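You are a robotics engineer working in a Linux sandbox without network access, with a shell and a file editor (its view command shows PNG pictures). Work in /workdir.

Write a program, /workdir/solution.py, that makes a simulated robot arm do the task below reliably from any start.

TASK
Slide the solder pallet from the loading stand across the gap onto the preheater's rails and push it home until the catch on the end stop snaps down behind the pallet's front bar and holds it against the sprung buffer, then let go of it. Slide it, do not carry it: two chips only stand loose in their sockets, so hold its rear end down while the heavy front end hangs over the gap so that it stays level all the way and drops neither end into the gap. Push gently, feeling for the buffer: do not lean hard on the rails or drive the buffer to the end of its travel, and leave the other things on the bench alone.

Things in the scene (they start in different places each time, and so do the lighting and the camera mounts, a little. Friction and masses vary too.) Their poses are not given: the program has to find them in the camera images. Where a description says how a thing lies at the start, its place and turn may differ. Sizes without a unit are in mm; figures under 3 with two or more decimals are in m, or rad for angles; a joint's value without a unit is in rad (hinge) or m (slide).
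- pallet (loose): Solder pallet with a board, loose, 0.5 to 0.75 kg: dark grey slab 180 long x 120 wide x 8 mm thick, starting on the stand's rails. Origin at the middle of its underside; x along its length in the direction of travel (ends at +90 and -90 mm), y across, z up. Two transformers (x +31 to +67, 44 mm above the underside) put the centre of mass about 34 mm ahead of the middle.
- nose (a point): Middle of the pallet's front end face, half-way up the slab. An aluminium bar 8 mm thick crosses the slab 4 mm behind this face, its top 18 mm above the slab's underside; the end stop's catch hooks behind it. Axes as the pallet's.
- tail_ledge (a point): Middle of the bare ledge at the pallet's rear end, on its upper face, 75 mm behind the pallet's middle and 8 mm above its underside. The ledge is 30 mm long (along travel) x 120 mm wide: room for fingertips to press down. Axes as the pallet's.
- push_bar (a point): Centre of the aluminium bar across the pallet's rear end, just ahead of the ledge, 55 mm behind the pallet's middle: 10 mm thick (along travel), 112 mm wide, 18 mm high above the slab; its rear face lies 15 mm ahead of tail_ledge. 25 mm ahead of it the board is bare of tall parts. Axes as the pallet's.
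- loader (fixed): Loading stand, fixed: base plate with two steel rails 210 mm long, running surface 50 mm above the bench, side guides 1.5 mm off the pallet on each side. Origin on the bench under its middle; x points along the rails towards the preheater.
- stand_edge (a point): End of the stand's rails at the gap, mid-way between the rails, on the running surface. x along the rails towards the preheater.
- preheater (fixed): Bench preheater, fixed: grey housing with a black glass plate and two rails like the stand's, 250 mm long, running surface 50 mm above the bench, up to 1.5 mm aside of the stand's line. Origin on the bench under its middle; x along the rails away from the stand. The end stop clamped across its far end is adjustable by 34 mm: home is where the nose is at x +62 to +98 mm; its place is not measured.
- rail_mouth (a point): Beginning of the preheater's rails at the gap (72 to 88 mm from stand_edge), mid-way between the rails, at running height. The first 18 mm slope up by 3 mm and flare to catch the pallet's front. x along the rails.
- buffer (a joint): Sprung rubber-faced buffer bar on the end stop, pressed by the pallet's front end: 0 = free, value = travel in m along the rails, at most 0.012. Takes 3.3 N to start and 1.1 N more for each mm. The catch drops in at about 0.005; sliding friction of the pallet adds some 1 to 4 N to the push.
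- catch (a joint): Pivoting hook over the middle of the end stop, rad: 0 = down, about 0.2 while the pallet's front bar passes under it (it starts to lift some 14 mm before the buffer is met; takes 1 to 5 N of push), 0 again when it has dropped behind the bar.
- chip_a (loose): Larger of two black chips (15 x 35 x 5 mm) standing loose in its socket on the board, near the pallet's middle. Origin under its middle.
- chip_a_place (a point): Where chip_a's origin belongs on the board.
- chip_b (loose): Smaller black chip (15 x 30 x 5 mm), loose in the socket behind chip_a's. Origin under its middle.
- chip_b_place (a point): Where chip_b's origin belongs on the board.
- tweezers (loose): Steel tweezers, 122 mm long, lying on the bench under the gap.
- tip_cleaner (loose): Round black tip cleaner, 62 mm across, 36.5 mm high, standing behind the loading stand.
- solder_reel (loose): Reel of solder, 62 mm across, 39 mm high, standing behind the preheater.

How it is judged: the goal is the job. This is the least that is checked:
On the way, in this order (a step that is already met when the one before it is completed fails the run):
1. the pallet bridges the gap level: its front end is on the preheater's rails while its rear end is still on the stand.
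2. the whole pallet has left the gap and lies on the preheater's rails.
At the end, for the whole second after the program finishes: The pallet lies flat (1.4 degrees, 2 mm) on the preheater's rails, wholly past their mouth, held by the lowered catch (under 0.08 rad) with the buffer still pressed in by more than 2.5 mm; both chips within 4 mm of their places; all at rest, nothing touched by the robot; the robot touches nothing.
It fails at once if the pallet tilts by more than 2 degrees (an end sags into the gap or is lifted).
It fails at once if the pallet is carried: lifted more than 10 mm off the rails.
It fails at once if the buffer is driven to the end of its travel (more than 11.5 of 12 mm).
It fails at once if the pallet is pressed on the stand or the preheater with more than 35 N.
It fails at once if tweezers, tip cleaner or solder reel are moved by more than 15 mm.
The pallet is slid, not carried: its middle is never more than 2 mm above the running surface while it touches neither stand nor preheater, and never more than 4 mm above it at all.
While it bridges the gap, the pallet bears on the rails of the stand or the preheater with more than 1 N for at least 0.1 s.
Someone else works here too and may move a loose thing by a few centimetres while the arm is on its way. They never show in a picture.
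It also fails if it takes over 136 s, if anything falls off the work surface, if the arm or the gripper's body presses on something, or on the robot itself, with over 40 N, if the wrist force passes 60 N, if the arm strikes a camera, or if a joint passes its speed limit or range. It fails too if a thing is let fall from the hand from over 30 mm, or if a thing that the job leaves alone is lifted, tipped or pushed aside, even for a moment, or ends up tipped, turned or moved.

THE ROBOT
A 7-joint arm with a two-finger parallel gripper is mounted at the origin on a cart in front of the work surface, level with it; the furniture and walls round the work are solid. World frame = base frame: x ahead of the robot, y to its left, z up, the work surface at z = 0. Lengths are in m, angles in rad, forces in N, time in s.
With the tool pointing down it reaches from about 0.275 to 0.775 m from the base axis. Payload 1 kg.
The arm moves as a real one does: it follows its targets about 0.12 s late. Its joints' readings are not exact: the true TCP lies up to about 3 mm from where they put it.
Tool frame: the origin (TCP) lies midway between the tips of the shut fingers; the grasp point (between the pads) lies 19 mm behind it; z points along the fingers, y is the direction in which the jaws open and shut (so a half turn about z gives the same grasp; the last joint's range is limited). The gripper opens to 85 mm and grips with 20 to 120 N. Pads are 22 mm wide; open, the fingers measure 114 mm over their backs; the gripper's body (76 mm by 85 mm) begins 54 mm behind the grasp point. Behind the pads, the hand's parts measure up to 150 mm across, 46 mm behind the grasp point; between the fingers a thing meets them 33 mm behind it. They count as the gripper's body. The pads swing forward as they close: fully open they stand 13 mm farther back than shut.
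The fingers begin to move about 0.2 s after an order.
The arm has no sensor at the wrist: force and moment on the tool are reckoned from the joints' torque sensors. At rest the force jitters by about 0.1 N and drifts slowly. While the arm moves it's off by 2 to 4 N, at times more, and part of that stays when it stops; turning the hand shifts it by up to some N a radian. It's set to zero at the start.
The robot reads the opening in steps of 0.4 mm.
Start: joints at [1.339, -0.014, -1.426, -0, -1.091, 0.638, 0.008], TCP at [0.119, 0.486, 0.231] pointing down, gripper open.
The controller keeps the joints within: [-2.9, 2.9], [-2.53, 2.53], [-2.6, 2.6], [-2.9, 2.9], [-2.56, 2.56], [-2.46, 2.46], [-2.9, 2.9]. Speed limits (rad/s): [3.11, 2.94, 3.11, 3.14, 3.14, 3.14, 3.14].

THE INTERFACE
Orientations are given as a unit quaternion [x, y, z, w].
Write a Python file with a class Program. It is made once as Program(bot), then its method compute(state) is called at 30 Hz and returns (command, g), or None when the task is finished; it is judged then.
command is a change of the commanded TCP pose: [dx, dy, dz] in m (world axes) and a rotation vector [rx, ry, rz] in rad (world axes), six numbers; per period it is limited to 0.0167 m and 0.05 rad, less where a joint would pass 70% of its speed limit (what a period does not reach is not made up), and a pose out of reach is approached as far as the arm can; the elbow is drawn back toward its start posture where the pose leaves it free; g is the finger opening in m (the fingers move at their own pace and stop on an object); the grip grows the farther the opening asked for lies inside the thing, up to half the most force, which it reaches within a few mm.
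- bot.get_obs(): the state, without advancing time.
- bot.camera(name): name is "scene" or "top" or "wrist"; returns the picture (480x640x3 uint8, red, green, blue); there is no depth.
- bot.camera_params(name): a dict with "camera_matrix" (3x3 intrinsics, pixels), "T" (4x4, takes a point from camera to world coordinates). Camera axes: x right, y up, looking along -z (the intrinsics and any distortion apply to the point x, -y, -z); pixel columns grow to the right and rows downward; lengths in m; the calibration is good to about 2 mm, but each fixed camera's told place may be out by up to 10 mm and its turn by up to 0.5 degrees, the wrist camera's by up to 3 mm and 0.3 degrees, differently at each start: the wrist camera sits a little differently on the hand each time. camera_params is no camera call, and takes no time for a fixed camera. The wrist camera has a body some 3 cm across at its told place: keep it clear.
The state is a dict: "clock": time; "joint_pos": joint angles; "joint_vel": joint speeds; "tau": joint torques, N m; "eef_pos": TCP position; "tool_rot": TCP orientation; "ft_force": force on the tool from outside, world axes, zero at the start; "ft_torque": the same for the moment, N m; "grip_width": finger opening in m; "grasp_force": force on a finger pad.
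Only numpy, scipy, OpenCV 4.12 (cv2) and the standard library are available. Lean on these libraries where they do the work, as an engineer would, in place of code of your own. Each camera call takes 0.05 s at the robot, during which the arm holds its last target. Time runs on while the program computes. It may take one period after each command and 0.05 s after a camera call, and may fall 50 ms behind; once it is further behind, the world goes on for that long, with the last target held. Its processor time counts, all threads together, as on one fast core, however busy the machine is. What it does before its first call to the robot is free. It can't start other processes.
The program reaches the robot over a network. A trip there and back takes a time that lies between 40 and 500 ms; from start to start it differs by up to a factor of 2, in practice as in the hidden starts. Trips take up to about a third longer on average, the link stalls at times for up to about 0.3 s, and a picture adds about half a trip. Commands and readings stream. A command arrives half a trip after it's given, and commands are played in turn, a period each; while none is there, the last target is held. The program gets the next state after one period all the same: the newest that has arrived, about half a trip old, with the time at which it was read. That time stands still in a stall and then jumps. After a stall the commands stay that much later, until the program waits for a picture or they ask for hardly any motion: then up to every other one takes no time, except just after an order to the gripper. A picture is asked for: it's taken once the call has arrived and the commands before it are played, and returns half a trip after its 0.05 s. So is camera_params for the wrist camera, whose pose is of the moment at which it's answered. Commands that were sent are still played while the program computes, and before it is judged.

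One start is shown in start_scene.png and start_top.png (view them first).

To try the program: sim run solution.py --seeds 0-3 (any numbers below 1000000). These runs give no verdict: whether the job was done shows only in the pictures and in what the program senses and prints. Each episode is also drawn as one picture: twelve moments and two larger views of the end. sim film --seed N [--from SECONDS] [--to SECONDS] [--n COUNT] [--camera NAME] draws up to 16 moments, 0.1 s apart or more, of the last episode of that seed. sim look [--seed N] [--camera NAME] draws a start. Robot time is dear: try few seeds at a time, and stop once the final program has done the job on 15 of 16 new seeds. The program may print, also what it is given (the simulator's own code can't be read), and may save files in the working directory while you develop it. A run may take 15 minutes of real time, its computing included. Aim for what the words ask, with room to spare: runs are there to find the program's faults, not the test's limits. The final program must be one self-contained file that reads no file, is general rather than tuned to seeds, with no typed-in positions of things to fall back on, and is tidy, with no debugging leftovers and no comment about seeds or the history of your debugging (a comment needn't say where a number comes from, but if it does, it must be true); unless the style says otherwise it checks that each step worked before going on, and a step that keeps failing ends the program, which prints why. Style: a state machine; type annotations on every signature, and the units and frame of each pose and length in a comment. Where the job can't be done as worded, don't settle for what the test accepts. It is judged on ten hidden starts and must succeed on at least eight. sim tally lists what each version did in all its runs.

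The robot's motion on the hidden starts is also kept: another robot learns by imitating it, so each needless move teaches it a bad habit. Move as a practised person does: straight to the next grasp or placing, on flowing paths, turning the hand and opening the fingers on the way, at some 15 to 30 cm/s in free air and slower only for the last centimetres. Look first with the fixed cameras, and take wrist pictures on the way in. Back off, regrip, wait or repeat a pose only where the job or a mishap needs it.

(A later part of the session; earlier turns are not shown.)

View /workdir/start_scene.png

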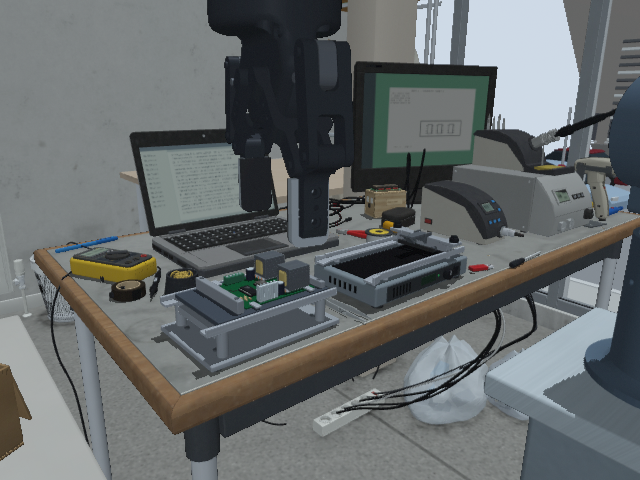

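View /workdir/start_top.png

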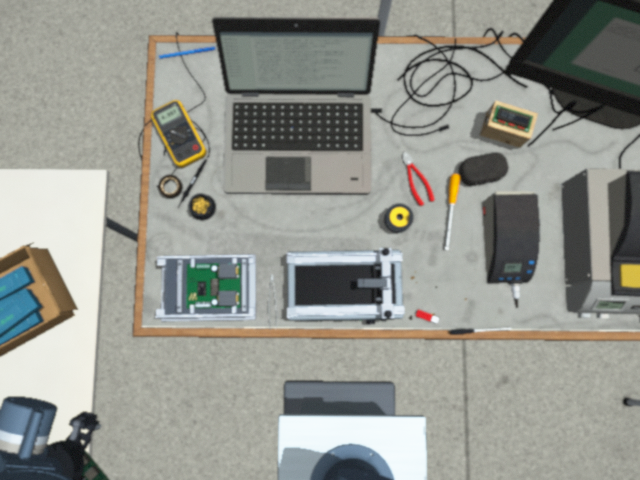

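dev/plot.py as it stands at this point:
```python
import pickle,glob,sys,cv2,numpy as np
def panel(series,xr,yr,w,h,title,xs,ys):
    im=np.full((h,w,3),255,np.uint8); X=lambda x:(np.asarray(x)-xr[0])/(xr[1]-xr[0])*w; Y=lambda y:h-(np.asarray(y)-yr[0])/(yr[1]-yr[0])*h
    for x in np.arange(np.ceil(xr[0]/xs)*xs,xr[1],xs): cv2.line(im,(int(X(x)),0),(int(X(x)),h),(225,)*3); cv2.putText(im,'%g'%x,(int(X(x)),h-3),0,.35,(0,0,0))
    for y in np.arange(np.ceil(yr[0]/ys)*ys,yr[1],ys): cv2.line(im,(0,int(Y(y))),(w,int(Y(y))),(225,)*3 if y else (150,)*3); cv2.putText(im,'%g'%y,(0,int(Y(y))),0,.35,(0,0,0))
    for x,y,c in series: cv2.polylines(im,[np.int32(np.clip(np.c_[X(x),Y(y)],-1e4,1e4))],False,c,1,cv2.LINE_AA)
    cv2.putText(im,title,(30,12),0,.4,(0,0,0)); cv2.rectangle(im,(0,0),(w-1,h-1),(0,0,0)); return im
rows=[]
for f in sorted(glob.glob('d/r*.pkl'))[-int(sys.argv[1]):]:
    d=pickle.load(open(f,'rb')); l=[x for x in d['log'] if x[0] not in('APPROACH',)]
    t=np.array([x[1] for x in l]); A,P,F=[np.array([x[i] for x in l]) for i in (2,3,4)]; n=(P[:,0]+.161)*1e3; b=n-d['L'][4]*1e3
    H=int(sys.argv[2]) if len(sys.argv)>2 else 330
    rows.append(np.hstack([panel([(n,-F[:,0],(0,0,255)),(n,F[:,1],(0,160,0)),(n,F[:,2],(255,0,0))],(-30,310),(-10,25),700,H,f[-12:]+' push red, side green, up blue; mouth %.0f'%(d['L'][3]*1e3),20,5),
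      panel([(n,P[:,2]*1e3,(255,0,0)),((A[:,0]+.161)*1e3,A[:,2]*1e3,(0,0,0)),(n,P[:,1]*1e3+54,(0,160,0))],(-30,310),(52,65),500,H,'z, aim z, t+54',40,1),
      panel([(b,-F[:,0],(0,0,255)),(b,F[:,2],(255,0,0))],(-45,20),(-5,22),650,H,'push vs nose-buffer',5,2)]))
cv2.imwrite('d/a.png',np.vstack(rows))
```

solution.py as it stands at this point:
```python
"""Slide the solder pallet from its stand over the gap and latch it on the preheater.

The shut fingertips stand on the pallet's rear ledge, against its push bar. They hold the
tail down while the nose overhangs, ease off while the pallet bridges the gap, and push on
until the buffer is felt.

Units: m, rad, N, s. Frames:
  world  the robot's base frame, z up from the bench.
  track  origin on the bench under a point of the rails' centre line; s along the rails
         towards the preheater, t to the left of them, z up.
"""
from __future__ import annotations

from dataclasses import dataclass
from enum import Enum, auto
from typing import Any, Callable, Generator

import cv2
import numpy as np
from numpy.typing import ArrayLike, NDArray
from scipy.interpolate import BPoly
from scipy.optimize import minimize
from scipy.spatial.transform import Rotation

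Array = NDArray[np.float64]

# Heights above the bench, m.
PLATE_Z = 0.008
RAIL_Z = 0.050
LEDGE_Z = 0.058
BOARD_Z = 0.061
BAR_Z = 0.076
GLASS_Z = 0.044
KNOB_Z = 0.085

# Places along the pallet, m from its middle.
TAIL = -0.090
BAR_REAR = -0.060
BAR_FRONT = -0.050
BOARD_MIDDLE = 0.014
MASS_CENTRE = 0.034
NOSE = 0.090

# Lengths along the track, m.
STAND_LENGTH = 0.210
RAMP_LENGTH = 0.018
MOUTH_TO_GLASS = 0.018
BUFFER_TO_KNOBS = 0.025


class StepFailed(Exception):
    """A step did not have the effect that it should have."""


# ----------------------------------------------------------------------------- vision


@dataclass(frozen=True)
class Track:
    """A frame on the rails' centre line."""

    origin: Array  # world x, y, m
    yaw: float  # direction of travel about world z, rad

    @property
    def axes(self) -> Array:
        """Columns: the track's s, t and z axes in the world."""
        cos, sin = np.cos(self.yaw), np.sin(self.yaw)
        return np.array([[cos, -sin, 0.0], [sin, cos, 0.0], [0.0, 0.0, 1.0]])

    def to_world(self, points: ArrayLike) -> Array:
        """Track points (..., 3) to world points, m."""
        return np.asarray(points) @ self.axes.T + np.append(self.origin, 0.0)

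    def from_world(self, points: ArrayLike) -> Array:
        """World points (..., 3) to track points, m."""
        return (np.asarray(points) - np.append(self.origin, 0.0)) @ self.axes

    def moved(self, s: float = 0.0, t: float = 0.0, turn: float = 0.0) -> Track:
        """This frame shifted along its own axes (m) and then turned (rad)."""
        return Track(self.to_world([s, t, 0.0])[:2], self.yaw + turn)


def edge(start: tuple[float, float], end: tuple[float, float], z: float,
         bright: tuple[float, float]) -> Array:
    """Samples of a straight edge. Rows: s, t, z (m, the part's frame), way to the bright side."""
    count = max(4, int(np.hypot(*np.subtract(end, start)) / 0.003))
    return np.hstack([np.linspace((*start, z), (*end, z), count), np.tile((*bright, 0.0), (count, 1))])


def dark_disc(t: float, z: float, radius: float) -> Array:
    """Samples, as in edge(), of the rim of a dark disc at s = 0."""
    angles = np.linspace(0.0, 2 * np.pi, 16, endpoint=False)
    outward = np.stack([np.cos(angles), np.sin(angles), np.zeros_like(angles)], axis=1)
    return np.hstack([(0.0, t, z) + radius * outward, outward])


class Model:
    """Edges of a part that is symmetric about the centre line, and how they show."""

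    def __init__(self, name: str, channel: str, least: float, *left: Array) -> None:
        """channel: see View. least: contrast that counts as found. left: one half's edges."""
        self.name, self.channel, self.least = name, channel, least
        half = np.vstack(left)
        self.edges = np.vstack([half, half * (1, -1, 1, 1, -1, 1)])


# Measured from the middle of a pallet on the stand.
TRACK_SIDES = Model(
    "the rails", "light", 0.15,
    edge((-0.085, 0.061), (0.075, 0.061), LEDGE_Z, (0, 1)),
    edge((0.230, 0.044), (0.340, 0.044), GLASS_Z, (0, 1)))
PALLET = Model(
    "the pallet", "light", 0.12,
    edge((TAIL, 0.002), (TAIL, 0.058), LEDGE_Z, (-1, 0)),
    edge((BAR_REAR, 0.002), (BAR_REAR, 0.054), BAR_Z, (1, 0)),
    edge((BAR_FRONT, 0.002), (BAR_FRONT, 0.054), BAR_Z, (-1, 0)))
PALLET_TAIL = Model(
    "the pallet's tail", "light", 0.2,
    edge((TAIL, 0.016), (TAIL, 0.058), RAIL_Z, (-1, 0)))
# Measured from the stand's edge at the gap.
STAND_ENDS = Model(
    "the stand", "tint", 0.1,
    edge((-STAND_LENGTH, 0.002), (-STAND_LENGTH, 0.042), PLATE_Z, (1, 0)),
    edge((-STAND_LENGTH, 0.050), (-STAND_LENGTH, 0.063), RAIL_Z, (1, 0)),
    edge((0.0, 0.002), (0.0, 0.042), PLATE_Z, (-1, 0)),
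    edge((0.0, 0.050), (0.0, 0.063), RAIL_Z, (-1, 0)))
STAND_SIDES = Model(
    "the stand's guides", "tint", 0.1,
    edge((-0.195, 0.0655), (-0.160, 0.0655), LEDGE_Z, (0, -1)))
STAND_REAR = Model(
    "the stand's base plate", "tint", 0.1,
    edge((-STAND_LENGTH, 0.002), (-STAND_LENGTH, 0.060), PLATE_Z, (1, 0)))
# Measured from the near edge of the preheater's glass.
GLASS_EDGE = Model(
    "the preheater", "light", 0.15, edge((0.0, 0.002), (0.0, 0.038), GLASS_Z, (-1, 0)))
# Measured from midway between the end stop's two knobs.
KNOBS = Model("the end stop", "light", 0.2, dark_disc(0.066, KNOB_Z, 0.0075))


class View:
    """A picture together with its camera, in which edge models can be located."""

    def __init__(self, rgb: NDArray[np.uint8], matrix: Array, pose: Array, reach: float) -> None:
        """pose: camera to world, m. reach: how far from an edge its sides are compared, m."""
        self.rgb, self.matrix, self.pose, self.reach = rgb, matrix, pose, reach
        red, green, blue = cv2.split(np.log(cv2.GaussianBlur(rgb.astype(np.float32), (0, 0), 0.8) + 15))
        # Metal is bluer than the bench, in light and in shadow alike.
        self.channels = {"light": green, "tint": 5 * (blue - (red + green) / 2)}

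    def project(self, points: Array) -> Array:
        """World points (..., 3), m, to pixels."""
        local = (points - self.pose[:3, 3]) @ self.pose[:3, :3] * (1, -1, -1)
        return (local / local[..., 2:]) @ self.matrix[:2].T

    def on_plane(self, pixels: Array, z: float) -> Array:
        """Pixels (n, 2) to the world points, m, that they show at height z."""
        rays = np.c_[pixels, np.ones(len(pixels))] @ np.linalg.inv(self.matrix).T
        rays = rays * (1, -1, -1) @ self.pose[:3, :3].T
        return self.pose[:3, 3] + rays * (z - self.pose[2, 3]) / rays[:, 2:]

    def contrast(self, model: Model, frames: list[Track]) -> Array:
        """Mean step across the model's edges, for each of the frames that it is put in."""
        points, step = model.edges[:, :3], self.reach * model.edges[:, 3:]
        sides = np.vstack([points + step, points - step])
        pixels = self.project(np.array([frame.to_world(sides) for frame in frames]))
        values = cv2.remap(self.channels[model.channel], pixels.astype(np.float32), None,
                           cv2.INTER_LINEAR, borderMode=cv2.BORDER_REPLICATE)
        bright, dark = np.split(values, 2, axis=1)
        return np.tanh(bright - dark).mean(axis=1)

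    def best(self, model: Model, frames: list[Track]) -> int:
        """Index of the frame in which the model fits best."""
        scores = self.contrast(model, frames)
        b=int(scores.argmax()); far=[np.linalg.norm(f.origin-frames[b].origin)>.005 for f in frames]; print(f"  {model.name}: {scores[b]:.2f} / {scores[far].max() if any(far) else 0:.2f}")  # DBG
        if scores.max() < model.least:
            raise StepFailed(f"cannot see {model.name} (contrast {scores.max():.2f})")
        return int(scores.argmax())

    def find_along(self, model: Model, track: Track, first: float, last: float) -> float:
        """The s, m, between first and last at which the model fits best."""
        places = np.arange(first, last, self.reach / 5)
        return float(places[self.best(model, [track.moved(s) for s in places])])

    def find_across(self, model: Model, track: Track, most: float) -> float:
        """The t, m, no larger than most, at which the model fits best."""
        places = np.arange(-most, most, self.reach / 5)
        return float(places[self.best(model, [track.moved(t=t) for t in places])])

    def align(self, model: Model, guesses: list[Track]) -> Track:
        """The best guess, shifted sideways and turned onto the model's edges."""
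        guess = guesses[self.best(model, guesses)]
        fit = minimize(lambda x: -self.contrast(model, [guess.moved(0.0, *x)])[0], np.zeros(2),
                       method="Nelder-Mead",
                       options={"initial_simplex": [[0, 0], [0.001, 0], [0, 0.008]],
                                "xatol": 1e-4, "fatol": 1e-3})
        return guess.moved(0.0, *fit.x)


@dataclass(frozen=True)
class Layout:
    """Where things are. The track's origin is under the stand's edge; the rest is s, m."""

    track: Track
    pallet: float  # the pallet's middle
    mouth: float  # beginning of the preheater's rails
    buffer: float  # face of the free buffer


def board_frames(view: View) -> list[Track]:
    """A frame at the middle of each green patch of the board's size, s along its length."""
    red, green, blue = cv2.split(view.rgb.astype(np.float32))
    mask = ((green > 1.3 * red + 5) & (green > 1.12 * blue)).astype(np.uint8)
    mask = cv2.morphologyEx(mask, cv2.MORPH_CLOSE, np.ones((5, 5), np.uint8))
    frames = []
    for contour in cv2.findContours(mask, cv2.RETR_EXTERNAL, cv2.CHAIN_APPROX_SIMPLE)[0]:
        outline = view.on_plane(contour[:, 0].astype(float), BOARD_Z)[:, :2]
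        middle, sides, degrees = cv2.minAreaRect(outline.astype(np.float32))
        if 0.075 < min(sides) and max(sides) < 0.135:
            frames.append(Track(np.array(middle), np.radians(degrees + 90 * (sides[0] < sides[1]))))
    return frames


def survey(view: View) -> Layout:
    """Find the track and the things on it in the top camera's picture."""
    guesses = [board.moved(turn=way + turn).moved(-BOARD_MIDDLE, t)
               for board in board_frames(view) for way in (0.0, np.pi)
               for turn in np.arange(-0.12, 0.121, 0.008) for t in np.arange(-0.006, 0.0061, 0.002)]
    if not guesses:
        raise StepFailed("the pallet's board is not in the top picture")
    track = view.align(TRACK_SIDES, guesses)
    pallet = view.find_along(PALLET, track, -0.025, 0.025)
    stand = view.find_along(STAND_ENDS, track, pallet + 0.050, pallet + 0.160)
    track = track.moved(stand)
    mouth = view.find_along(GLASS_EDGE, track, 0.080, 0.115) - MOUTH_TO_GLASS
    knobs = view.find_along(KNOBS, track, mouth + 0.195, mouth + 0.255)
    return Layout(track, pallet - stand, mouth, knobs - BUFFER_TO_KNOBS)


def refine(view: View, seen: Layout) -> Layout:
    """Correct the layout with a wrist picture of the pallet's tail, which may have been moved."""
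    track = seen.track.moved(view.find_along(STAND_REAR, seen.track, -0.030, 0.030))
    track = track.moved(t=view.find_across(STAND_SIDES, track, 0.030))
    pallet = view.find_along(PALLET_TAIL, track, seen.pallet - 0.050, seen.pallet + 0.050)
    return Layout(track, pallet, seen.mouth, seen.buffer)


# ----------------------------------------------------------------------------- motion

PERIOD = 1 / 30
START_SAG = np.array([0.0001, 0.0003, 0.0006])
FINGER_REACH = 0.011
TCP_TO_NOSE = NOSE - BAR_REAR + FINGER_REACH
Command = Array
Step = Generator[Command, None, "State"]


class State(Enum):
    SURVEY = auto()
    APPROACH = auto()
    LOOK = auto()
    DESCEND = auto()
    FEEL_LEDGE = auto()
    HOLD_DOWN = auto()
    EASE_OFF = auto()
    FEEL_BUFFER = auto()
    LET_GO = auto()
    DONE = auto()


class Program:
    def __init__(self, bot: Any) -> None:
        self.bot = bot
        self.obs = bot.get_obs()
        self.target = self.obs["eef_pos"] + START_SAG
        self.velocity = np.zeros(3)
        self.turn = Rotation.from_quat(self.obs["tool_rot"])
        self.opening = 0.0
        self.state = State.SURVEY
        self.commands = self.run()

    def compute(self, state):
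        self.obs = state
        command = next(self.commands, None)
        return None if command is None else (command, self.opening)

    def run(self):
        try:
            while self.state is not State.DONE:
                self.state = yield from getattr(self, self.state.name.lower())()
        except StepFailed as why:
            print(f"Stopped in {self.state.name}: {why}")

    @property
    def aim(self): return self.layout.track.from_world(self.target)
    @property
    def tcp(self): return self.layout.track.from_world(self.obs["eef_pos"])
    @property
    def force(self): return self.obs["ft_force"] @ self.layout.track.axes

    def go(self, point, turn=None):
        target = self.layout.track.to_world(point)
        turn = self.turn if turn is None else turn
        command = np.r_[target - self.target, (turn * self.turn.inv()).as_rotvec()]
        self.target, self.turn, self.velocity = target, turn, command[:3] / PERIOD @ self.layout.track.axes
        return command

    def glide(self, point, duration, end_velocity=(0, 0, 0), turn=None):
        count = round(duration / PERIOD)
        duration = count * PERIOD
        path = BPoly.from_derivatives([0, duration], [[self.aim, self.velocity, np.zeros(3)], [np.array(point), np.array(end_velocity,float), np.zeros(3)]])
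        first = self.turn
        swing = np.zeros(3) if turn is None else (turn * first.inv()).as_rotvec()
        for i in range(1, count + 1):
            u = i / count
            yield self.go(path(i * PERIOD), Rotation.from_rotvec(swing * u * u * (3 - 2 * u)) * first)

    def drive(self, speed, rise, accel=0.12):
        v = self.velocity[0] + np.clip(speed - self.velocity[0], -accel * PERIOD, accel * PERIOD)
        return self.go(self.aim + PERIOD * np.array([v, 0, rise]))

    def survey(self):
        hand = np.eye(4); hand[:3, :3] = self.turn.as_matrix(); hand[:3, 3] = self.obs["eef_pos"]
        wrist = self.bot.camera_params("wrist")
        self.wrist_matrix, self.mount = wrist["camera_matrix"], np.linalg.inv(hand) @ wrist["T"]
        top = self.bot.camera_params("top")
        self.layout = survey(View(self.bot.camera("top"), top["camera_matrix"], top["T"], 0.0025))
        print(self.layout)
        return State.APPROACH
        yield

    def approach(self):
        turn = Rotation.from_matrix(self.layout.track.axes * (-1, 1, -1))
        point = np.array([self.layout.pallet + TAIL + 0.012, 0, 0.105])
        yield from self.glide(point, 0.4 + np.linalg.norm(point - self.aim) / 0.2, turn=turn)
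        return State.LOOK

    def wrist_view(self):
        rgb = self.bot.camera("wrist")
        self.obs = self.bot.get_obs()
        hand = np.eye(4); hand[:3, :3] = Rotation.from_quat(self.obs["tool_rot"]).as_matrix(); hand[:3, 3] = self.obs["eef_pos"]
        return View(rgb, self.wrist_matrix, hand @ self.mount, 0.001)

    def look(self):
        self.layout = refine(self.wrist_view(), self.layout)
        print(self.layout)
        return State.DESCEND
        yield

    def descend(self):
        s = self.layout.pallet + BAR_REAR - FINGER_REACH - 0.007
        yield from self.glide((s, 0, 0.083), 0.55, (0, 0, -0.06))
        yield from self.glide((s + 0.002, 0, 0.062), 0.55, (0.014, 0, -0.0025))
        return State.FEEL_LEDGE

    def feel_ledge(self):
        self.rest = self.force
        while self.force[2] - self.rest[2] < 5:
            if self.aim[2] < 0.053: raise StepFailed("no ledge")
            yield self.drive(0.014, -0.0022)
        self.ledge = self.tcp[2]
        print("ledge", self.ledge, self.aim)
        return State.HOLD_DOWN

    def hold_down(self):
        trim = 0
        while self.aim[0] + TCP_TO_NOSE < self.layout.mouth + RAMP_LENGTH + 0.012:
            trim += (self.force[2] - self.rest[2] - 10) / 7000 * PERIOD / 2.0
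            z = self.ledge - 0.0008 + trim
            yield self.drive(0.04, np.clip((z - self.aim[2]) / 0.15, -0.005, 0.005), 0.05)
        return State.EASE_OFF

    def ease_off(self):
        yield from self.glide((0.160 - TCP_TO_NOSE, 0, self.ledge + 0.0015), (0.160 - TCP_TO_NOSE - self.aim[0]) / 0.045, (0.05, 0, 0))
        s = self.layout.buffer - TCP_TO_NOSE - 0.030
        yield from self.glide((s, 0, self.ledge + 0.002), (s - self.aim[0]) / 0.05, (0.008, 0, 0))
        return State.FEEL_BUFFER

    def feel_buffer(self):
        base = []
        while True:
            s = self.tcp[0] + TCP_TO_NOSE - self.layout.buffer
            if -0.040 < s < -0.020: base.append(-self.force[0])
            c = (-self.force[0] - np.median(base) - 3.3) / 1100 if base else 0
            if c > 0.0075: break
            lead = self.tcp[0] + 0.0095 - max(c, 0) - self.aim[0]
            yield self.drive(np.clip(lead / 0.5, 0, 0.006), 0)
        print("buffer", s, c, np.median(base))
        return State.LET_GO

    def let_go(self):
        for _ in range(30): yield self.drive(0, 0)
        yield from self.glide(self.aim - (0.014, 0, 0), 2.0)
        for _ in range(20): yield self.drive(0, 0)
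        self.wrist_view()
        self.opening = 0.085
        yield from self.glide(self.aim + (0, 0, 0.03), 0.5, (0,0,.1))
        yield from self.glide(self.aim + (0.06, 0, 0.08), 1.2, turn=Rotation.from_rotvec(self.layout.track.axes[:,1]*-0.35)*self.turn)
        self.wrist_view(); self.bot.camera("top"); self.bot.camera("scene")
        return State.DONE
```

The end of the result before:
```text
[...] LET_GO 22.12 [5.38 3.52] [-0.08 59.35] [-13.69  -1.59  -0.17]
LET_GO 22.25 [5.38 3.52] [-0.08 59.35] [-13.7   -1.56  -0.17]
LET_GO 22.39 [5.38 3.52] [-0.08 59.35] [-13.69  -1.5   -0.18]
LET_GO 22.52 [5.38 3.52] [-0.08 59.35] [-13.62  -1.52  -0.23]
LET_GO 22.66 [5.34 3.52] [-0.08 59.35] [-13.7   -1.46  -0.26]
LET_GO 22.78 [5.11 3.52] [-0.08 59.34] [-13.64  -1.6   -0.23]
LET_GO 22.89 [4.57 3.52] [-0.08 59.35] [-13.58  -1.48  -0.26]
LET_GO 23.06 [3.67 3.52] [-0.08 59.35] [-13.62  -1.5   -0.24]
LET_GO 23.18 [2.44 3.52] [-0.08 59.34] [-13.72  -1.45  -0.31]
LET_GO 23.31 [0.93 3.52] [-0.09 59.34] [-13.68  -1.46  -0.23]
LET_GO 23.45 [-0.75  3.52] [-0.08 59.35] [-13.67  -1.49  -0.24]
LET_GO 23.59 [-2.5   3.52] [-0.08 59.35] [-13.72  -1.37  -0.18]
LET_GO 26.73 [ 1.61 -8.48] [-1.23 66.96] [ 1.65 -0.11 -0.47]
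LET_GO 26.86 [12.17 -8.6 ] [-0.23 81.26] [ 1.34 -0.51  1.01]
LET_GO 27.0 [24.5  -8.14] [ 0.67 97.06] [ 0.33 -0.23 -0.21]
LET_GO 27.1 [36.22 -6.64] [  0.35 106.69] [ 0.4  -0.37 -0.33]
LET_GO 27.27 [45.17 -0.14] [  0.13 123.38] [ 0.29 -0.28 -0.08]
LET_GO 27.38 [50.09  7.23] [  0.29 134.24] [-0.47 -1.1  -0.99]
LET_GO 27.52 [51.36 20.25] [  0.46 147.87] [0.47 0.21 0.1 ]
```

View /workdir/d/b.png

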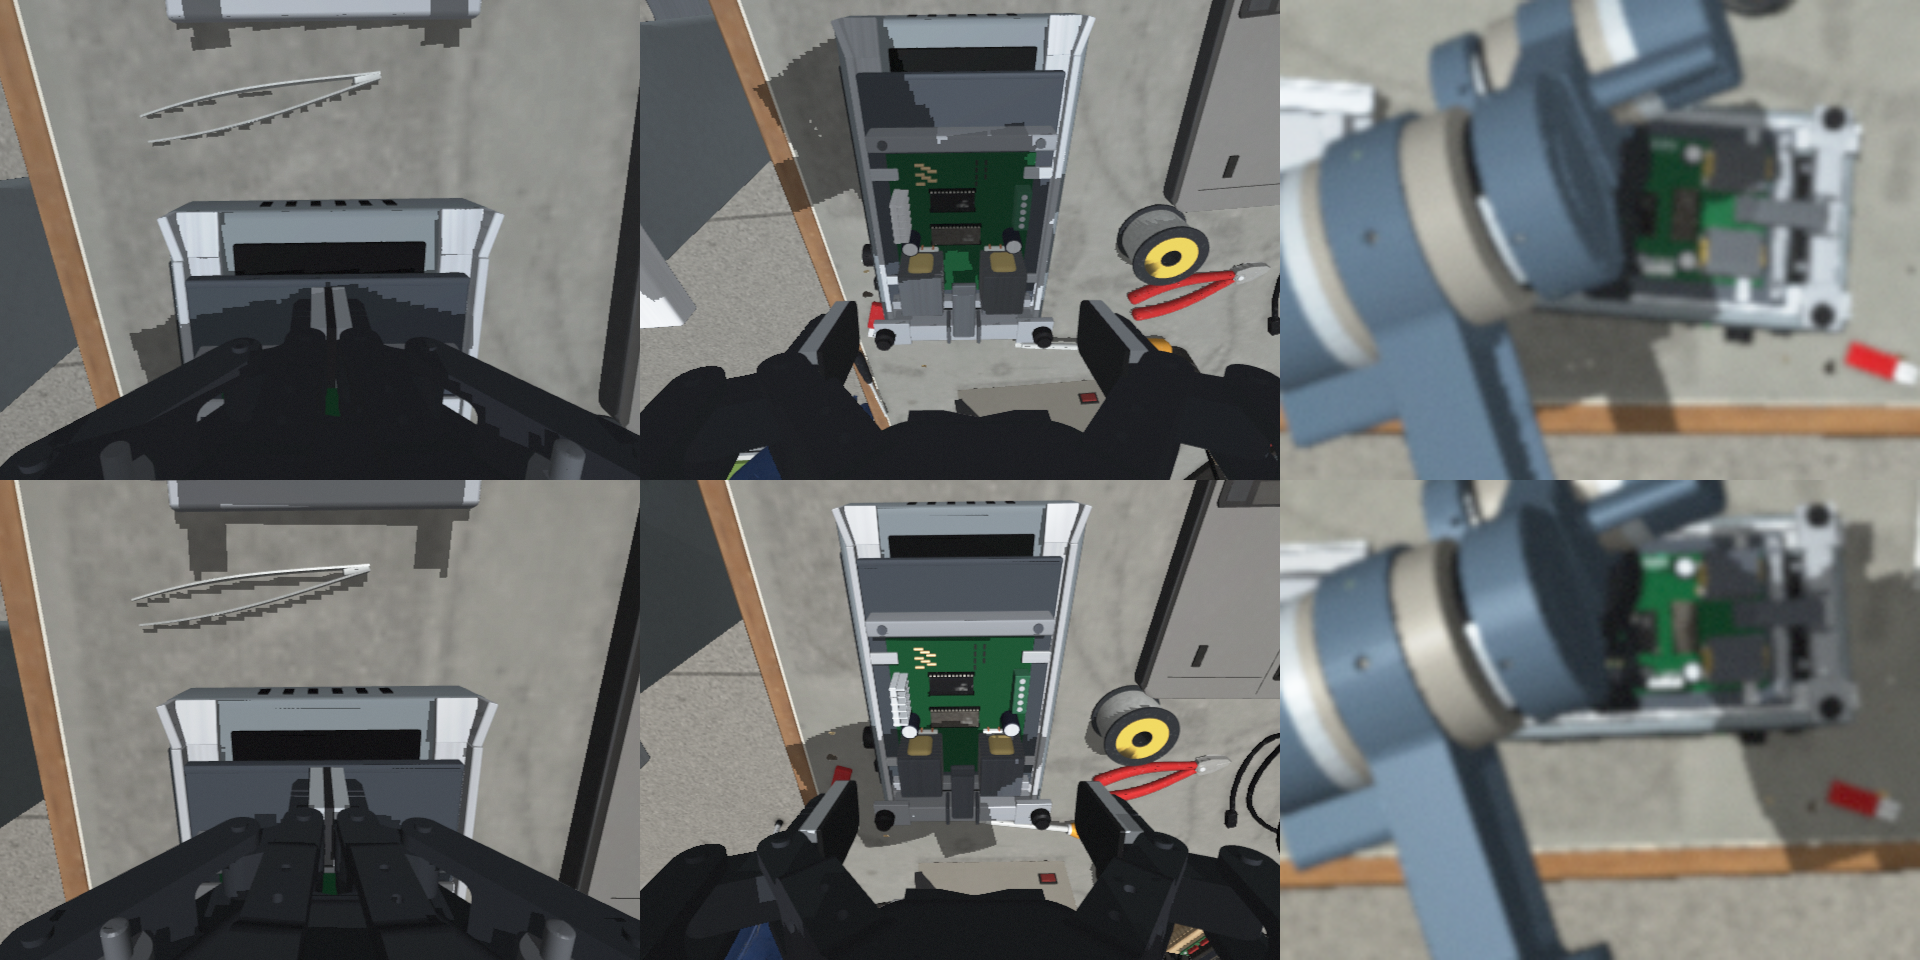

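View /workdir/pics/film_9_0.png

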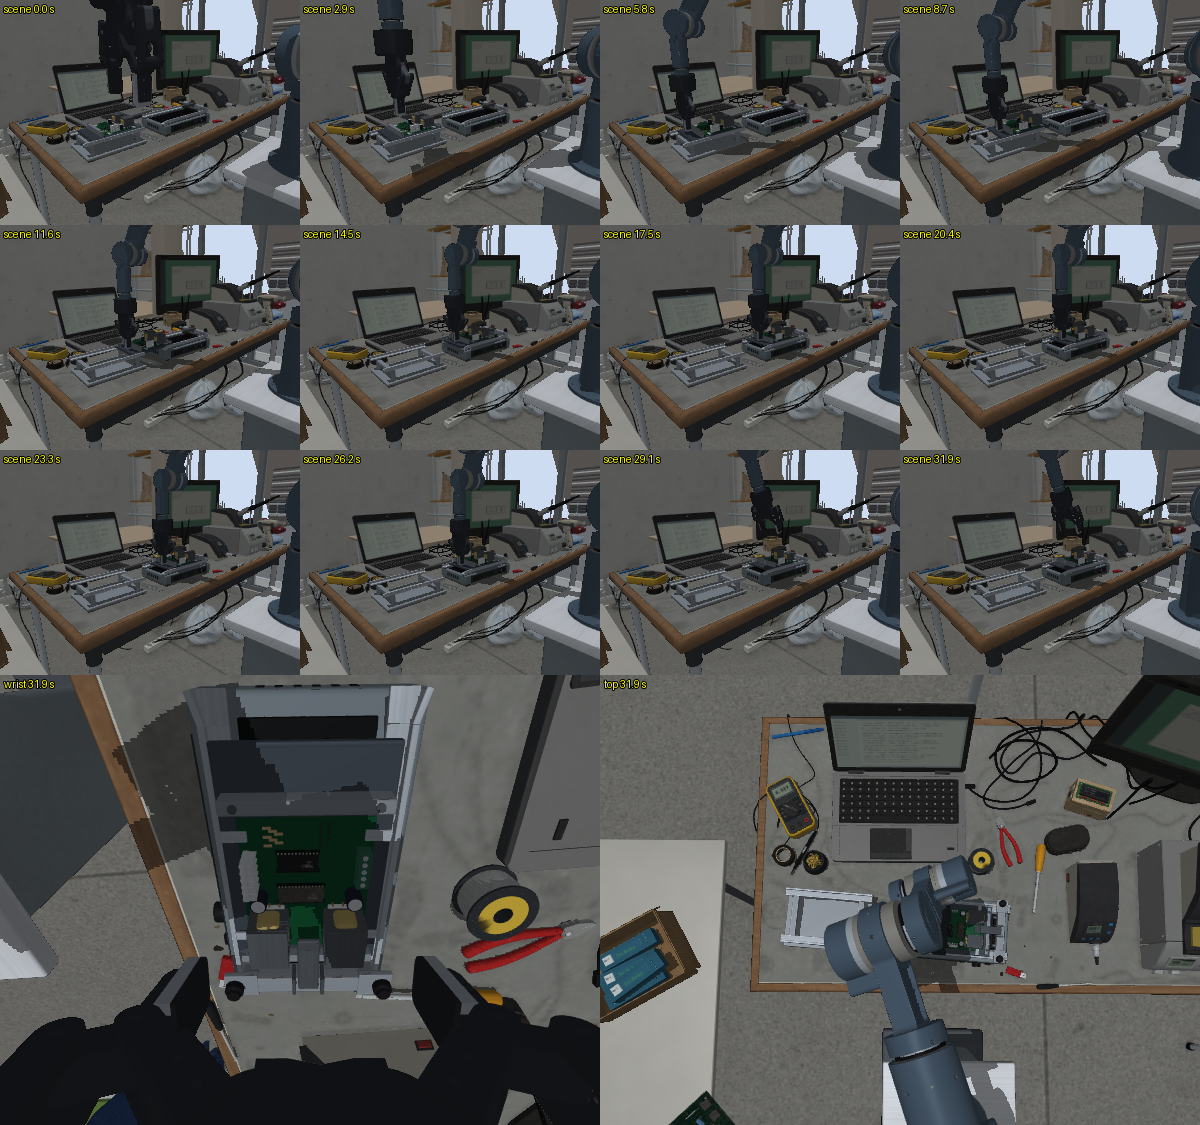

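```bash
cd /workdir; cat > dev/edit3.py <<'E'
s=open('solution.py').read()
s=s[:s.index('def refine(')]
s=s.replace('from typing import Any, Callable, Generator','from typing import Any, Generator, Iterator')
s=s.replace('BUFFER_TO_KNOBS = 0.025','BUFFER_TO_KNOBS = 0.027')
s=s.replace('''    "the pallet's tail", "light", 0.2,
    edge((TAIL, 0.016), (TAIL, 0.058), RAIL_Z, (-1, 0)))''','''    "the pallet's tail", "slate", 0.2,
    edge((TAIL, 0.016), (TAIL, 0.058), RAIL_Z, (1, 0)),
    edge((BAR_REAR, 0.030), (BAR_REAR, 0.054), LEDGE_Z, (-1, 0)))''')
s=s.replace('''        self.channels = {"light": green, "tint": 5 * (blue - (red + green) / 2)}
''','''        tint = 5 * (blue - (red + green) / 2)
        # The pallet's slab is both bluer and darker than metal.
        self.channels = {"light": green, "tint": tint, "slate": tint - green}
''')
s=s.replace("edge((-0.195, 0.0655), (-0.160, 0.0655)","edge((-0.195, 0.0655), (-0.165, 0.0655)")
s=s.replace('''# Measured from the near edge''','''GUIDE_ENDS = Model(
    "the ends of the stand's guides", "tint", 0.08,
    edge((-STAND_LENGTH, 0.0625), (-STAND_LENGTH, 0.0645), RAIL_Z, (1, 0)))
# Measured from the near edge''')
s=s.replace('''BUFFER_TO_KNOBS = 0.027
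''','''BUFFER_TO_KNOBS = 0.027

# The hand.
PERIOD = 1 / 30  # s
START_SAG = np.array([0.0001, 0.0003, 0.0006])  # first target minus first TCP reading, world, m
FINGER_REACH = 0.011  # TCP to the side of the pads that pushes, m
TCP_TO_NOSE = FINGER_REACH + NOSE - BAR_REAR  # while pushing, m
STIFFNESS = 7000.0  # of the arm pressing down, N/m
HOVER_Z = 0.115  # TCP height for the wrist picture, m
SKIM_Z = LEDGE_Z + 0.004  # TCP height that clears the ledge whatever the arm's error, m
LOWEST_Z = LEDGE_Z - 0.0055  # target height by which the ledge must have been felt, m
SINK_SPEED = 0.002  # m/s
HOLD_FORCE = 10.0  # on the ledge, N
JAM_FORCE = 25.0  # along the track, N

# Buffer and catch. Depths are the nose's travel past the face of the free buffer, m.
PRELOAD = 3.3  # N
SPRING_RATE = 1100.0  # N/m
CATCH_MET, CATCH_CREST, CATCH_DROPS = -0.0153, -0.0073, 0.0048
HOME_DEPTH = 0.0062  # least depth to be read before letting go
AIM_DEPTH = 0.0093  # depth of the target; the arm yields by some 2 mm under the push
BUFFER_DOUBT = 0.008  # how far the buffer may be from where the cameras put it, m
''')
s+='''def refine(view: View, seen: Layout) -> Layout:
    """Correct the layout with a wrist picture of the pallet's tail, which may have been moved."""
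    centred = seen.track.moved(t=view.find_across(STAND_SIDES, seen.track, 0.030))
    pallet = view.find_along(PALLET_TAIL, centred, seen.pallet - 0.060, seen.pallet + 0.060)
    stand = view.find_along(STAND_REAR, centred, -0.030, 0.030)
    if pallet + TAIL < stand - STAND_LENGTH:  # an overhanging tail may hide the base plate
        stand = view.find_along(GUIDE_ENDS, centred, -0.030, 0.030)
    return Layout(centred.moved(stand), pallet - stand, seen.mouth, seen.buffer)


# ----------------------------------------------------------------------------- touch


def locate_buffer(nose: Array, push: Array, expected: float) -> tuple[float, float]:
    """Fit the force pattern of catch and buffer to the push (N) felt at each nose place (s, m).

    Returns the s of the free buffer's face, m, and the push that plain sliding takes, N.
    """
    places = expected + np.arange(-BUFFER_DOUBT, BUFFER_DOUBT, 0.0002)
    depth = nose - places[:, None]
    lifting = np.interp(depth, (CATCH_MET, CATCH_CREST), (0.55, 1.0), left=0.0, right=0.35)
    terms = np.stack([np.ones_like(depth), lifting * (depth < CATCH_DROPS), depth > 0,
                      SPRING_RATE * np.maximum(depth, 0.0)], axis=-1)
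    # Sliding, catch and preload (N) and the spring's scale are held near their usual values.
    usual, firmness = np.array([2.5, 3.0, PRELOAD, 1.0]), np.array([0.01, 1.0, 50.0, 200.0])
    rest = push - terms @ usual
    normal = np.einsum("pni,pnj->pij", terms, terms) + np.diag(firmness)
    pull = np.einsum("pni,pn->pi", terms, rest)
    change = np.linalg.solve(normal, pull[..., None])[..., 0]
    misfit = (rest**2).sum(axis=1) - (change * pull).sum(axis=1) + ((places - expected) / 0.003)**2
    best = int(misfit.argmin())
    return float(places[best]), float(usual[0] + change[best, 0])


def catch_holds(depth: Array, push: Array) -> bool:
    """Whether the pallet stayed behind as the hand drew back through these depths (m).

    A pallet that is not caught follows the fingers, and pushes them (N), until the buffer is free.
    """
    free = np.median(push[depth < 0.0])
    return not np.any(push[(depth > 0.0) & (depth < 0.003)] > free + 2.0)


# ----------------------------------------------------------------------------- the job


class State(Enum):
    """The steps of the job; each is run by the Program method of the same name."""

    SURVEY = auto()
    APPROACH = auto()
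    LOOK = auto()
    DESCEND = auto()
    FEEL_LEDGE = auto()
    HOLD_DOWN = auto()
    SLIDE_ON = auto()
    PUSH_HOME = auto()
    LET_GO = auto()
    BACK_AWAY = auto()
    COME_BACK = auto()
    DONE = auto()


# Where to go on after a failed step. Any other failure ends the job with the hand where it
# is, since it may be all that keeps the pallet out of the gap.
RECOVERY = {State.SURVEY: State.SURVEY, State.LOOK: State.BACK_AWAY,
            State.DESCEND: State.BACK_AWAY, State.FEEL_LEDGE: State.BACK_AWAY,
            State.LET_GO: State.COME_BACK}
MOST_TRIES = 3

Step = Generator[Array, None, State]  # yields a command each period, returns the next state


def hand_pose(obs: dict[str, Any]) -> Array:
    """Tool to world, 4x4, m."""
    pose = np.eye(4)
    pose[:3, :3] = Rotation.from_quat(obs["tool_rot"]).as_matrix()
    pose[:3, 3] = obs["eef_pos"]
    return pose


class Program:
    """State machine. Readings lag the commands by some 0.7 s, so wherever the hand feels its
    way the target is kept on a short leash from the last TCP reading."""

    layout: Layout

    def __init__(self, bot: Any) -> None:
        self.bot = bot
        self.obs = bot.get_obs()
        self.target = self.obs["eef_pos"] + START_SAG  # commanded TCP, world, m
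        self.turn = Rotation.from_quat(self.obs["tool_rot"])  # commanded tool to world
        self.velocity = np.zeros(3)  # of the target, track frame, m/s
        wrist = bot.camera_params("wrist")
        self.wrist_matrix = wrist["camera_matrix"]
        self.mount = np.linalg.inv(hand_pose(self.obs)) @ wrist["T"]  # camera to tool, m
        self.unloaded = 0.0  # upward force reading with nothing touched, N
        self.ledge = LEDGE_Z  # TCP height read with the fingertips on the ledge, m
        self.buffer = 0.0  # s of the free buffer's face as felt, m
        self.state = State.SURVEY
        self.commands = self.run()

    def compute(self, state: dict[str, Any]) -> tuple[Array, float] | None:
        """This period's command, with the fingers shut; None when the job is over."""
        self.obs = state
        command = next(self.commands, None)
        return None if command is None else (command, 0.0)

    def run(self) -> Iterator[Array]:
        """Go from state to state until the job is done or a step keeps failing."""
        failures = dict.fromkeys(State, 0)
        while self.state is not State.DONE:
            try:
                self.state = yield from getattr(self, self.state.name.lower())()
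            except StepFailed as why:
                failures[self.state] += 1
                if self.state not in RECOVERY or failures[self.state] == MOST_TRIES:
                    print(f"Giving up in {self.state.name}: {why}")
                    return
                print(f"{self.state.name} failed, trying again: {why}")
                self.state = RECOVERY[self.state]
        print("The pallet is home and the catch holds it.")

    # Readings and moves

    @property
    def aim(self) -> Array:
        """Commanded TCP, track frame, m."""
        return self.layout.track.from_world(self.target)

    @property
    def tcp(self) -> Array:
        """TCP as last read, track frame, m."""
        return self.layout.track.from_world(self.obs["eef_pos"])

    @property
    def force(self) -> Array:
        """Force on the tool, track axes, N."""
        return self.obs["ft_force"] @ self.layout.track.axes

    @property
    def press(self) -> float:
        """How hard the fingers press down, N."""
        return self.force[2] - self.unloaded

    def go(self, point: Array, turn: Rotation) -> Array:
        """The command that moves the target to point (track frame, m) and turn (tool to world)."""
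        target = self.layout.track.to_world(point)
        command = np.r_[target - self.target, (turn * self.turn.inv()).as_rotvec()]
        self.target, self.turn = target, turn
        self.velocity = command[:3] @ self.layout.track.axes / PERIOD
        return command

    def glide(self, point: ArrayLike, duration: float, end_velocity: ArrayLike = (0.0, 0.0, 0.0),
              turn: Rotation | None = None) -> Iterator[Array]:
        """Least-jerk move from the present motion to point (track frame, m) and end_velocity (m/s)."""
        times = PERIOD * np.arange(1, round(duration / PERIOD) + 1)
        ends = np.array([[self.aim, self.velocity, np.zeros(3)], [point, end_velocity, np.zeros(3)]])
        path = BPoly.from_derivatives([0.0, times[-1]], ends)
        first = self.turn
        swing = np.zeros(3) if turn is None else (turn * first.inv()).as_rotvec()
        for place, share in zip(path(times), times / times[-1]):
            yield self.go(place, Rotation.from_rotvec(swing * share**2 * (3 - 2 * share)) * first)

    def drive(self, speed: float, rise: float = 0.0) -> Array:
        """The command that eases to speed along the track and rises at the given rate, m/s."""
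        speed = np.clip(speed, self.velocity[0] - 0.1 * PERIOD, self.velocity[0] + 0.05 * PERIOD)
        return self.go(self.aim + PERIOD * np.array([speed, 0.0, rise]), self.turn)

    def check_not_jammed(self) -> None:
        """Fail if the push is harder than the job can need."""
        if -self.force[0] > JAM_FORCE:
            raise StepFailed(f"the pallet is jammed ({-self.force[0]:.0f} N)")

    # States

    def survey(self) -> Step:
        """Find stand, pallet, preheater and end stop with the top camera."""
        top = self.bot.camera_params("top")
        self.layout = find_layout(View(self.bot.camera("top"), top["camera_matrix"], top["T"], 0.0025))
        yield from ()
        return State.APPROACH

    def approach(self) -> Step:
        """Go over the pallet's tail, with the jaws across the track and the camera behind them."""
        turn = Rotation.from_matrix(self.layout.track.axes * (-1, 1, -1))
        point = np.array([self.layout.pallet + TAIL - 0.005, 0.0, HOVER_Z])
        yield from self.glide(point, 0.4 + np.linalg.norm(point - self.aim) / 0.2, turn=turn)
        return State.LOOK

    def look(self) -> Step:
        """Find the tail and the stand again, closely, with the wrist camera."""
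        rgb = self.bot.camera("wrist")
        self.obs = self.bot.get_obs()
        self.layout = refine(View(rgb, self.wrist_matrix, hand_pose(self.obs) @ self.mount, 0.001),
                             self.layout)
        self.unloaded = self.force[2]
        yield from ()
        return State.DESCEND

    def creep_speed(self) -> float:
        """Forward speed, m/s, at which the ledge is found well before the pallet could tip."""
        room = -0.006 - MASS_CENTRE - self.layout.pallet
        return float(np.clip(room * SINK_SPEED / (SKIM_Z - LOWEST_Z), 0.004, 0.014))

    def descend(self) -> Step:
        """Swoop in to just above the ledge, behind the bar.

        The shoulder reverses as the path flattens, and its friction then dips the hand by
        some millimetres, so the path flattens while there is still room for that.
        """
        at_bar = self.layout.pallet + BAR_REAR - FINGER_REACH
        legs = [((at_bar - 0.023, 0.0, BAR_Z + 0.002), 0.65, (0.012, 0.0, -0.055)),
                ((at_bar - 0.006, 0.0, SKIM_Z), 0.95, (self.creep_speed(), 0.0, -SINK_SPEED))]
        for leg in legs:
            for command in self.glide(*leg):
                yield command
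                if self.press > 2 * HOLD_FORCE:
                    raise StepFailed("the fingers came down on something")
        return State.FEEL_LEDGE

    def feel_ledge(self) -> Step:
        """Creep forward and sink until the fingertips stand on the ledge.

        Rubbing down the bar gives an upward force too, so the hand must also have stopped sinking.
        """
        speed = self.creep_speed()
        path = [self.aim]
        while True:
            s, _, z = np.transpose(path)
            held_up = self.tcp[2] - np.interp(self.tcp[0], s, z, left=np.inf)
            if self.press > 4.0 and held_up > 0.0003 or self.press > HOLD_FORCE:
                self.ledge = self.tcp[2]
                return State.HOLD_DOWN
            if self.aim[2] < LOWEST_Z or self.aim[0] + TCP_TO_NOSE > NOSE - MASS_CENTRE - 0.004:
                raise StepFailed("the ledge was not felt")
            yield self.drive(speed, -SINK_SPEED if self.aim[2] > self.tcp[2] - 0.0022 else 0.0)
            path.append(self.aim)

    def hold_down(self) -> Step:
        """Slide with the tail held down until the nose is well up the preheater's ramps."""
        height = self.ledge - 0.8 * HOLD_FORCE / STIFFNESS
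        while self.aim[0] + TCP_TO_NOSE < self.layout.mouth + RAMP_LENGTH + 0.012:
            self.check_not_jammed()
            if self.tcp[2] > self.ledge + 0.0012:
                raise StepFailed("the pallet's tail is rising")
            height += (self.press - HOLD_FORCE) / STIFFNESS * PERIOD / 2.0
            height = max(height, self.ledge - 0.002)
            yield self.drive(0.045, np.clip((height - self.aim[2]) / 0.15, -0.005, 0.005))
        self.ledge = self.tcp[2]
        return State.SLIDE_ON

    def slide_on(self) -> Step:
        """Ease off before the tail leaves the stand, then slide up to the catch.

        The fingers rise only just off the ledge: their grip on the bar would lift the tail.
        """
        height = self.ledge + 0.0005
        legs = [(self.aim[0] + 0.030, 0.05, 0.055),
                (self.layout.buffer - TCP_TO_NOSE + CATCH_MET - BUFFER_DOUBT, 0.048, 0.012)]
        for s, mean_speed, end_speed in legs:
            for command in self.glide((s, 0.0, height), (s - self.aim[0]) / mean_speed,
                                      (end_speed, 0.0, 0.0)):
                self.check_not_jammed()
                yield command
        return State.PUSH_HOME

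    def push_home(self) -> Step:
        """Push under the catch and into the buffer, whose place is told by the force it takes."""
        felt: dict[float, tuple[float, float]] = {}  # clock: nose's s, m, and push, N
        waited = 0.0  # with the target at its limit, s
        while True:
            self.check_not_jammed()
            nose, push = self.tcp[0] + TCP_TO_NOSE, -self.force[0]
            felt[self.obs["clock"]] = nose, push
            self.buffer, sliding = locate_buffer(*np.transpose(list(felt.values())), self.layout.buffer)
            if nose > self.buffer + HOME_DEPTH and push > sliding + PRELOAD + 3.5:
                print("DBG", self.buffer-self.layout.buffer, sliding, push)  # DBG
                return State.LET_GO
            if waited > 3.0:
                raise StepFailed("the buffer was not felt where the end stop was seen")
            limit = min(self.buffer + AIM_DEPTH + 0.001 * max(waited - 1.2, 0.0), nose + AIM_DEPTH)
            room = max(limit - self.aim[0] - TCP_TO_NOSE, 0.0)
            waited += PERIOD * (room < 0.0003)
            yield self.drive(min(0.012, np.sqrt(0.06 * room), room / (2 * PERIOD)))

    def let_go(self) -> Step:
        """Draw straight back off the bar, then lift away, feeling whether the pallet follows."""
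        home = self.buffer - TCP_TO_NOSE
        legs = [((home - 0.007, 0.0, self.aim[2]), 1.1, (-0.025, 0.0, 0.0)),
                ((home - 0.030, 0.0, HOVER_Z), 0.8, (0.0, 0.0, 0.0))]
        felt = []  # depth, m, and push, N
        for leg in legs:
            for command in self.glide(*leg):
                felt.append((self.tcp[0] - home, -self.force[0]))
                yield command
        for _ in range(round(2.0 / PERIOD)):
            felt.append((self.tcp[0] - home, -self.force[0]))
            if felt[-1][0] < -0.002:
                break
            yield np.zeros(6)
        else:
            raise StepFailed("the hand did not come clear of the pallet")
        if not catch_holds(*np.transpose(felt)):
            raise StepFailed("the catch did not hold the pallet")
        return State.DONE

    def back_away(self) -> Step:
        """Recovery: leave the pallet on the stand and rise for a wider wrist picture."""
        self.velocity = np.zeros(3)
        yield from self.glide(self.aim + (-0.015, 0.0, 0.002), 0.6, (0.0, 0.0, 0.03))
        yield from self.glide(self.aim * (1, 1, 0) + (0.0, 0.0, HOVER_Z + 0.030), 0.9)
        return State.LOOK

    def come_back(self) -> Step:
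        """Recovery: bring the fingers down behind the bar again for another push."""
        home = self.buffer - TCP_TO_NOSE
        yield from self.glide((home - 0.030, 0.0, BAR_Z), 0.7, (0.005, 0.0, -0.04))
        yield from self.glide((home - 0.012, 0.0, self.ledge + 0.004), 1.2, (0.010, 0.0, 0.0))
        return State.PUSH_HOME
'''
s=s.replace('def survey(view: View)','def find_layout(view: View)')
open('solution.py','w').write(s)
E
python3 dev/edit3.py
python3 - <<'E'
p='/workdir/dev/wrap.txt'; s=open(p).read()
s=s.replace("L=getattr(s,'layout',None);","L=getattr(s,'layout',None); print('pallet',L and L.pallet,'ledge',s.ledge,'t',st['clock']);").replace("mount=s.mount","buf=s.buffer,mount=s.mount")
open(p,'w').write(s)
p='/workdir/dev/plot.py'; s=open(p).read()
s=s.replace("b=n-d['L'][4]*1e3","b=n-d.get('buf',d['L'][4])*1e3").replace("(52,65)","(52,68)")
s=s.replace("    H=int","    print(f[-12:],'depth max %.1f'%b.max(),'buf-vision %.1f'%((d['buf']-d['L'][4])*1e3),'press max %.1f'%F[:,2].max(),'push max %.1f'%(-F[:,0]).max(),'side %.1f'%abs(F[:,1]).max(),'press min over gap %.1f'%F[(n>50)&(n<d['L'][3]*1e3+18),2].min(),'press at 175 %.1f'%F[np.argmax(n>175),2],'z rise in hold %.2f'%(np.ptp(P[(n>45)&(n<110),2])*1e3))\n    H=int")
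open(p,'w').write(s)
E
cat > dev/t2.py <<'E'
import pickle,glob,sys; sys.path.insert(0,'.')
from solution import *
for f in sorted(glob.glob('d/r*.pkl')):
    d=pickle.load(open(f,'rb')); p=d['pics']
    L=find_layout(View(p[0][1],p[0][3]['camera_matrix'],p[0][3]['T'],.0025)); v=View(p[1][1],d['K'],hand_pose(p[1][2])@d['mount'],.001); M=refine(v,L); print(M.pallet-L.pallet, v.find_along(GUIDE_ENDS,M.track,-.03,.03))
    l=[x for x in d['log'] if x[0]=='FEEL_BUFFER']; n=np.array([x[3][0]+.161 for x in l]); F=np.array([-x[4][0] for x in l])
    for e in (-.005,0,.005): print([round((locate_buffer(n[:k],F[:k],d['L'][4]-.002+e)[0]-d['L'][4])*1e3,1) for k in range(1,len(n),15)])
E
python3 dev/t2.py
```

```text
  the rails: 0.39 / 0.25
  the pallet: 0.33 / 0.07
  the stand: 0.21 / 0.16
  the preheater: 0.55 / 0.21
  the end stop: 0.55 / 0.25
  the stand's guides: 0.37 / 0.12
  the pallet's tail: 0.64 / 0.16
  the stand's base plate: 0.34 / 0.02
  the ends of the stand's guides: 0.24 / 0.04
1.942890293094024e-15 -0.0002000000000001792
[-7.0, -7.0, -7.0, -7.0, -7.0, -4.2, -1.8, -1.8, -1.8, -1.6, -1.6, -1.6, -1.6, -1.6, -1.6, -1.6, -1.6]
[-2.0, -2.0, -2.0, -2.0, -2.0, -2.0, -1.6, -1.8, -1.8, -1.6, -1.6, -1.6, -1.6, -1.6, -1.6, -1.6, -1.6]
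[3.0, 3.0, 3.0, 3.0, 3.0, 3.0, 3.0, -1.4, -1.4, -1.6, -1.6, -1.6, -1.6, -1.6, -1.6, -1.6, -1.6]
  the rails: 0.41 / 0.24
  the pallet: 0.37 / 0.09
  the stand: 0.21 / 0.15
  the preheater: 0.63 / 0.29
  the end stop: 0.54 / 0.25
  the stand's guides: 0.31 / 0.14
  the pallet's tail: 0.66 / 0.24
  the stand's base plate: 0.36 / 0.01
  the ends of the stand's guides: 0.27 / 0.02
2.0261570199409107e-15 -1.8041124150158794e-16
[-7.0, -7.0, -7.0, -7.0, -11.2, -11.2, -3.2, -3.0, -3.0, -3.4, -3.4, -3.4, -3.4, -3.4, -3.4, -3.4, -3.4]
[-2.0, -2.0, -2.0, -2.0, -2.0, -8.4, -3.0, -3.0, -3.0, -3.4, -3.4, -3.4, -3.4, -3.4, -3.4, -3.4, -3.4]
[3.0, 3.0, 3.0, 3.0, 3.0, 3.0, -3.0, -3.0, -3.0, -3.4, -3.4, -3.4, -3.4, -3.4, -3.4, -3.4, -3.4]
```

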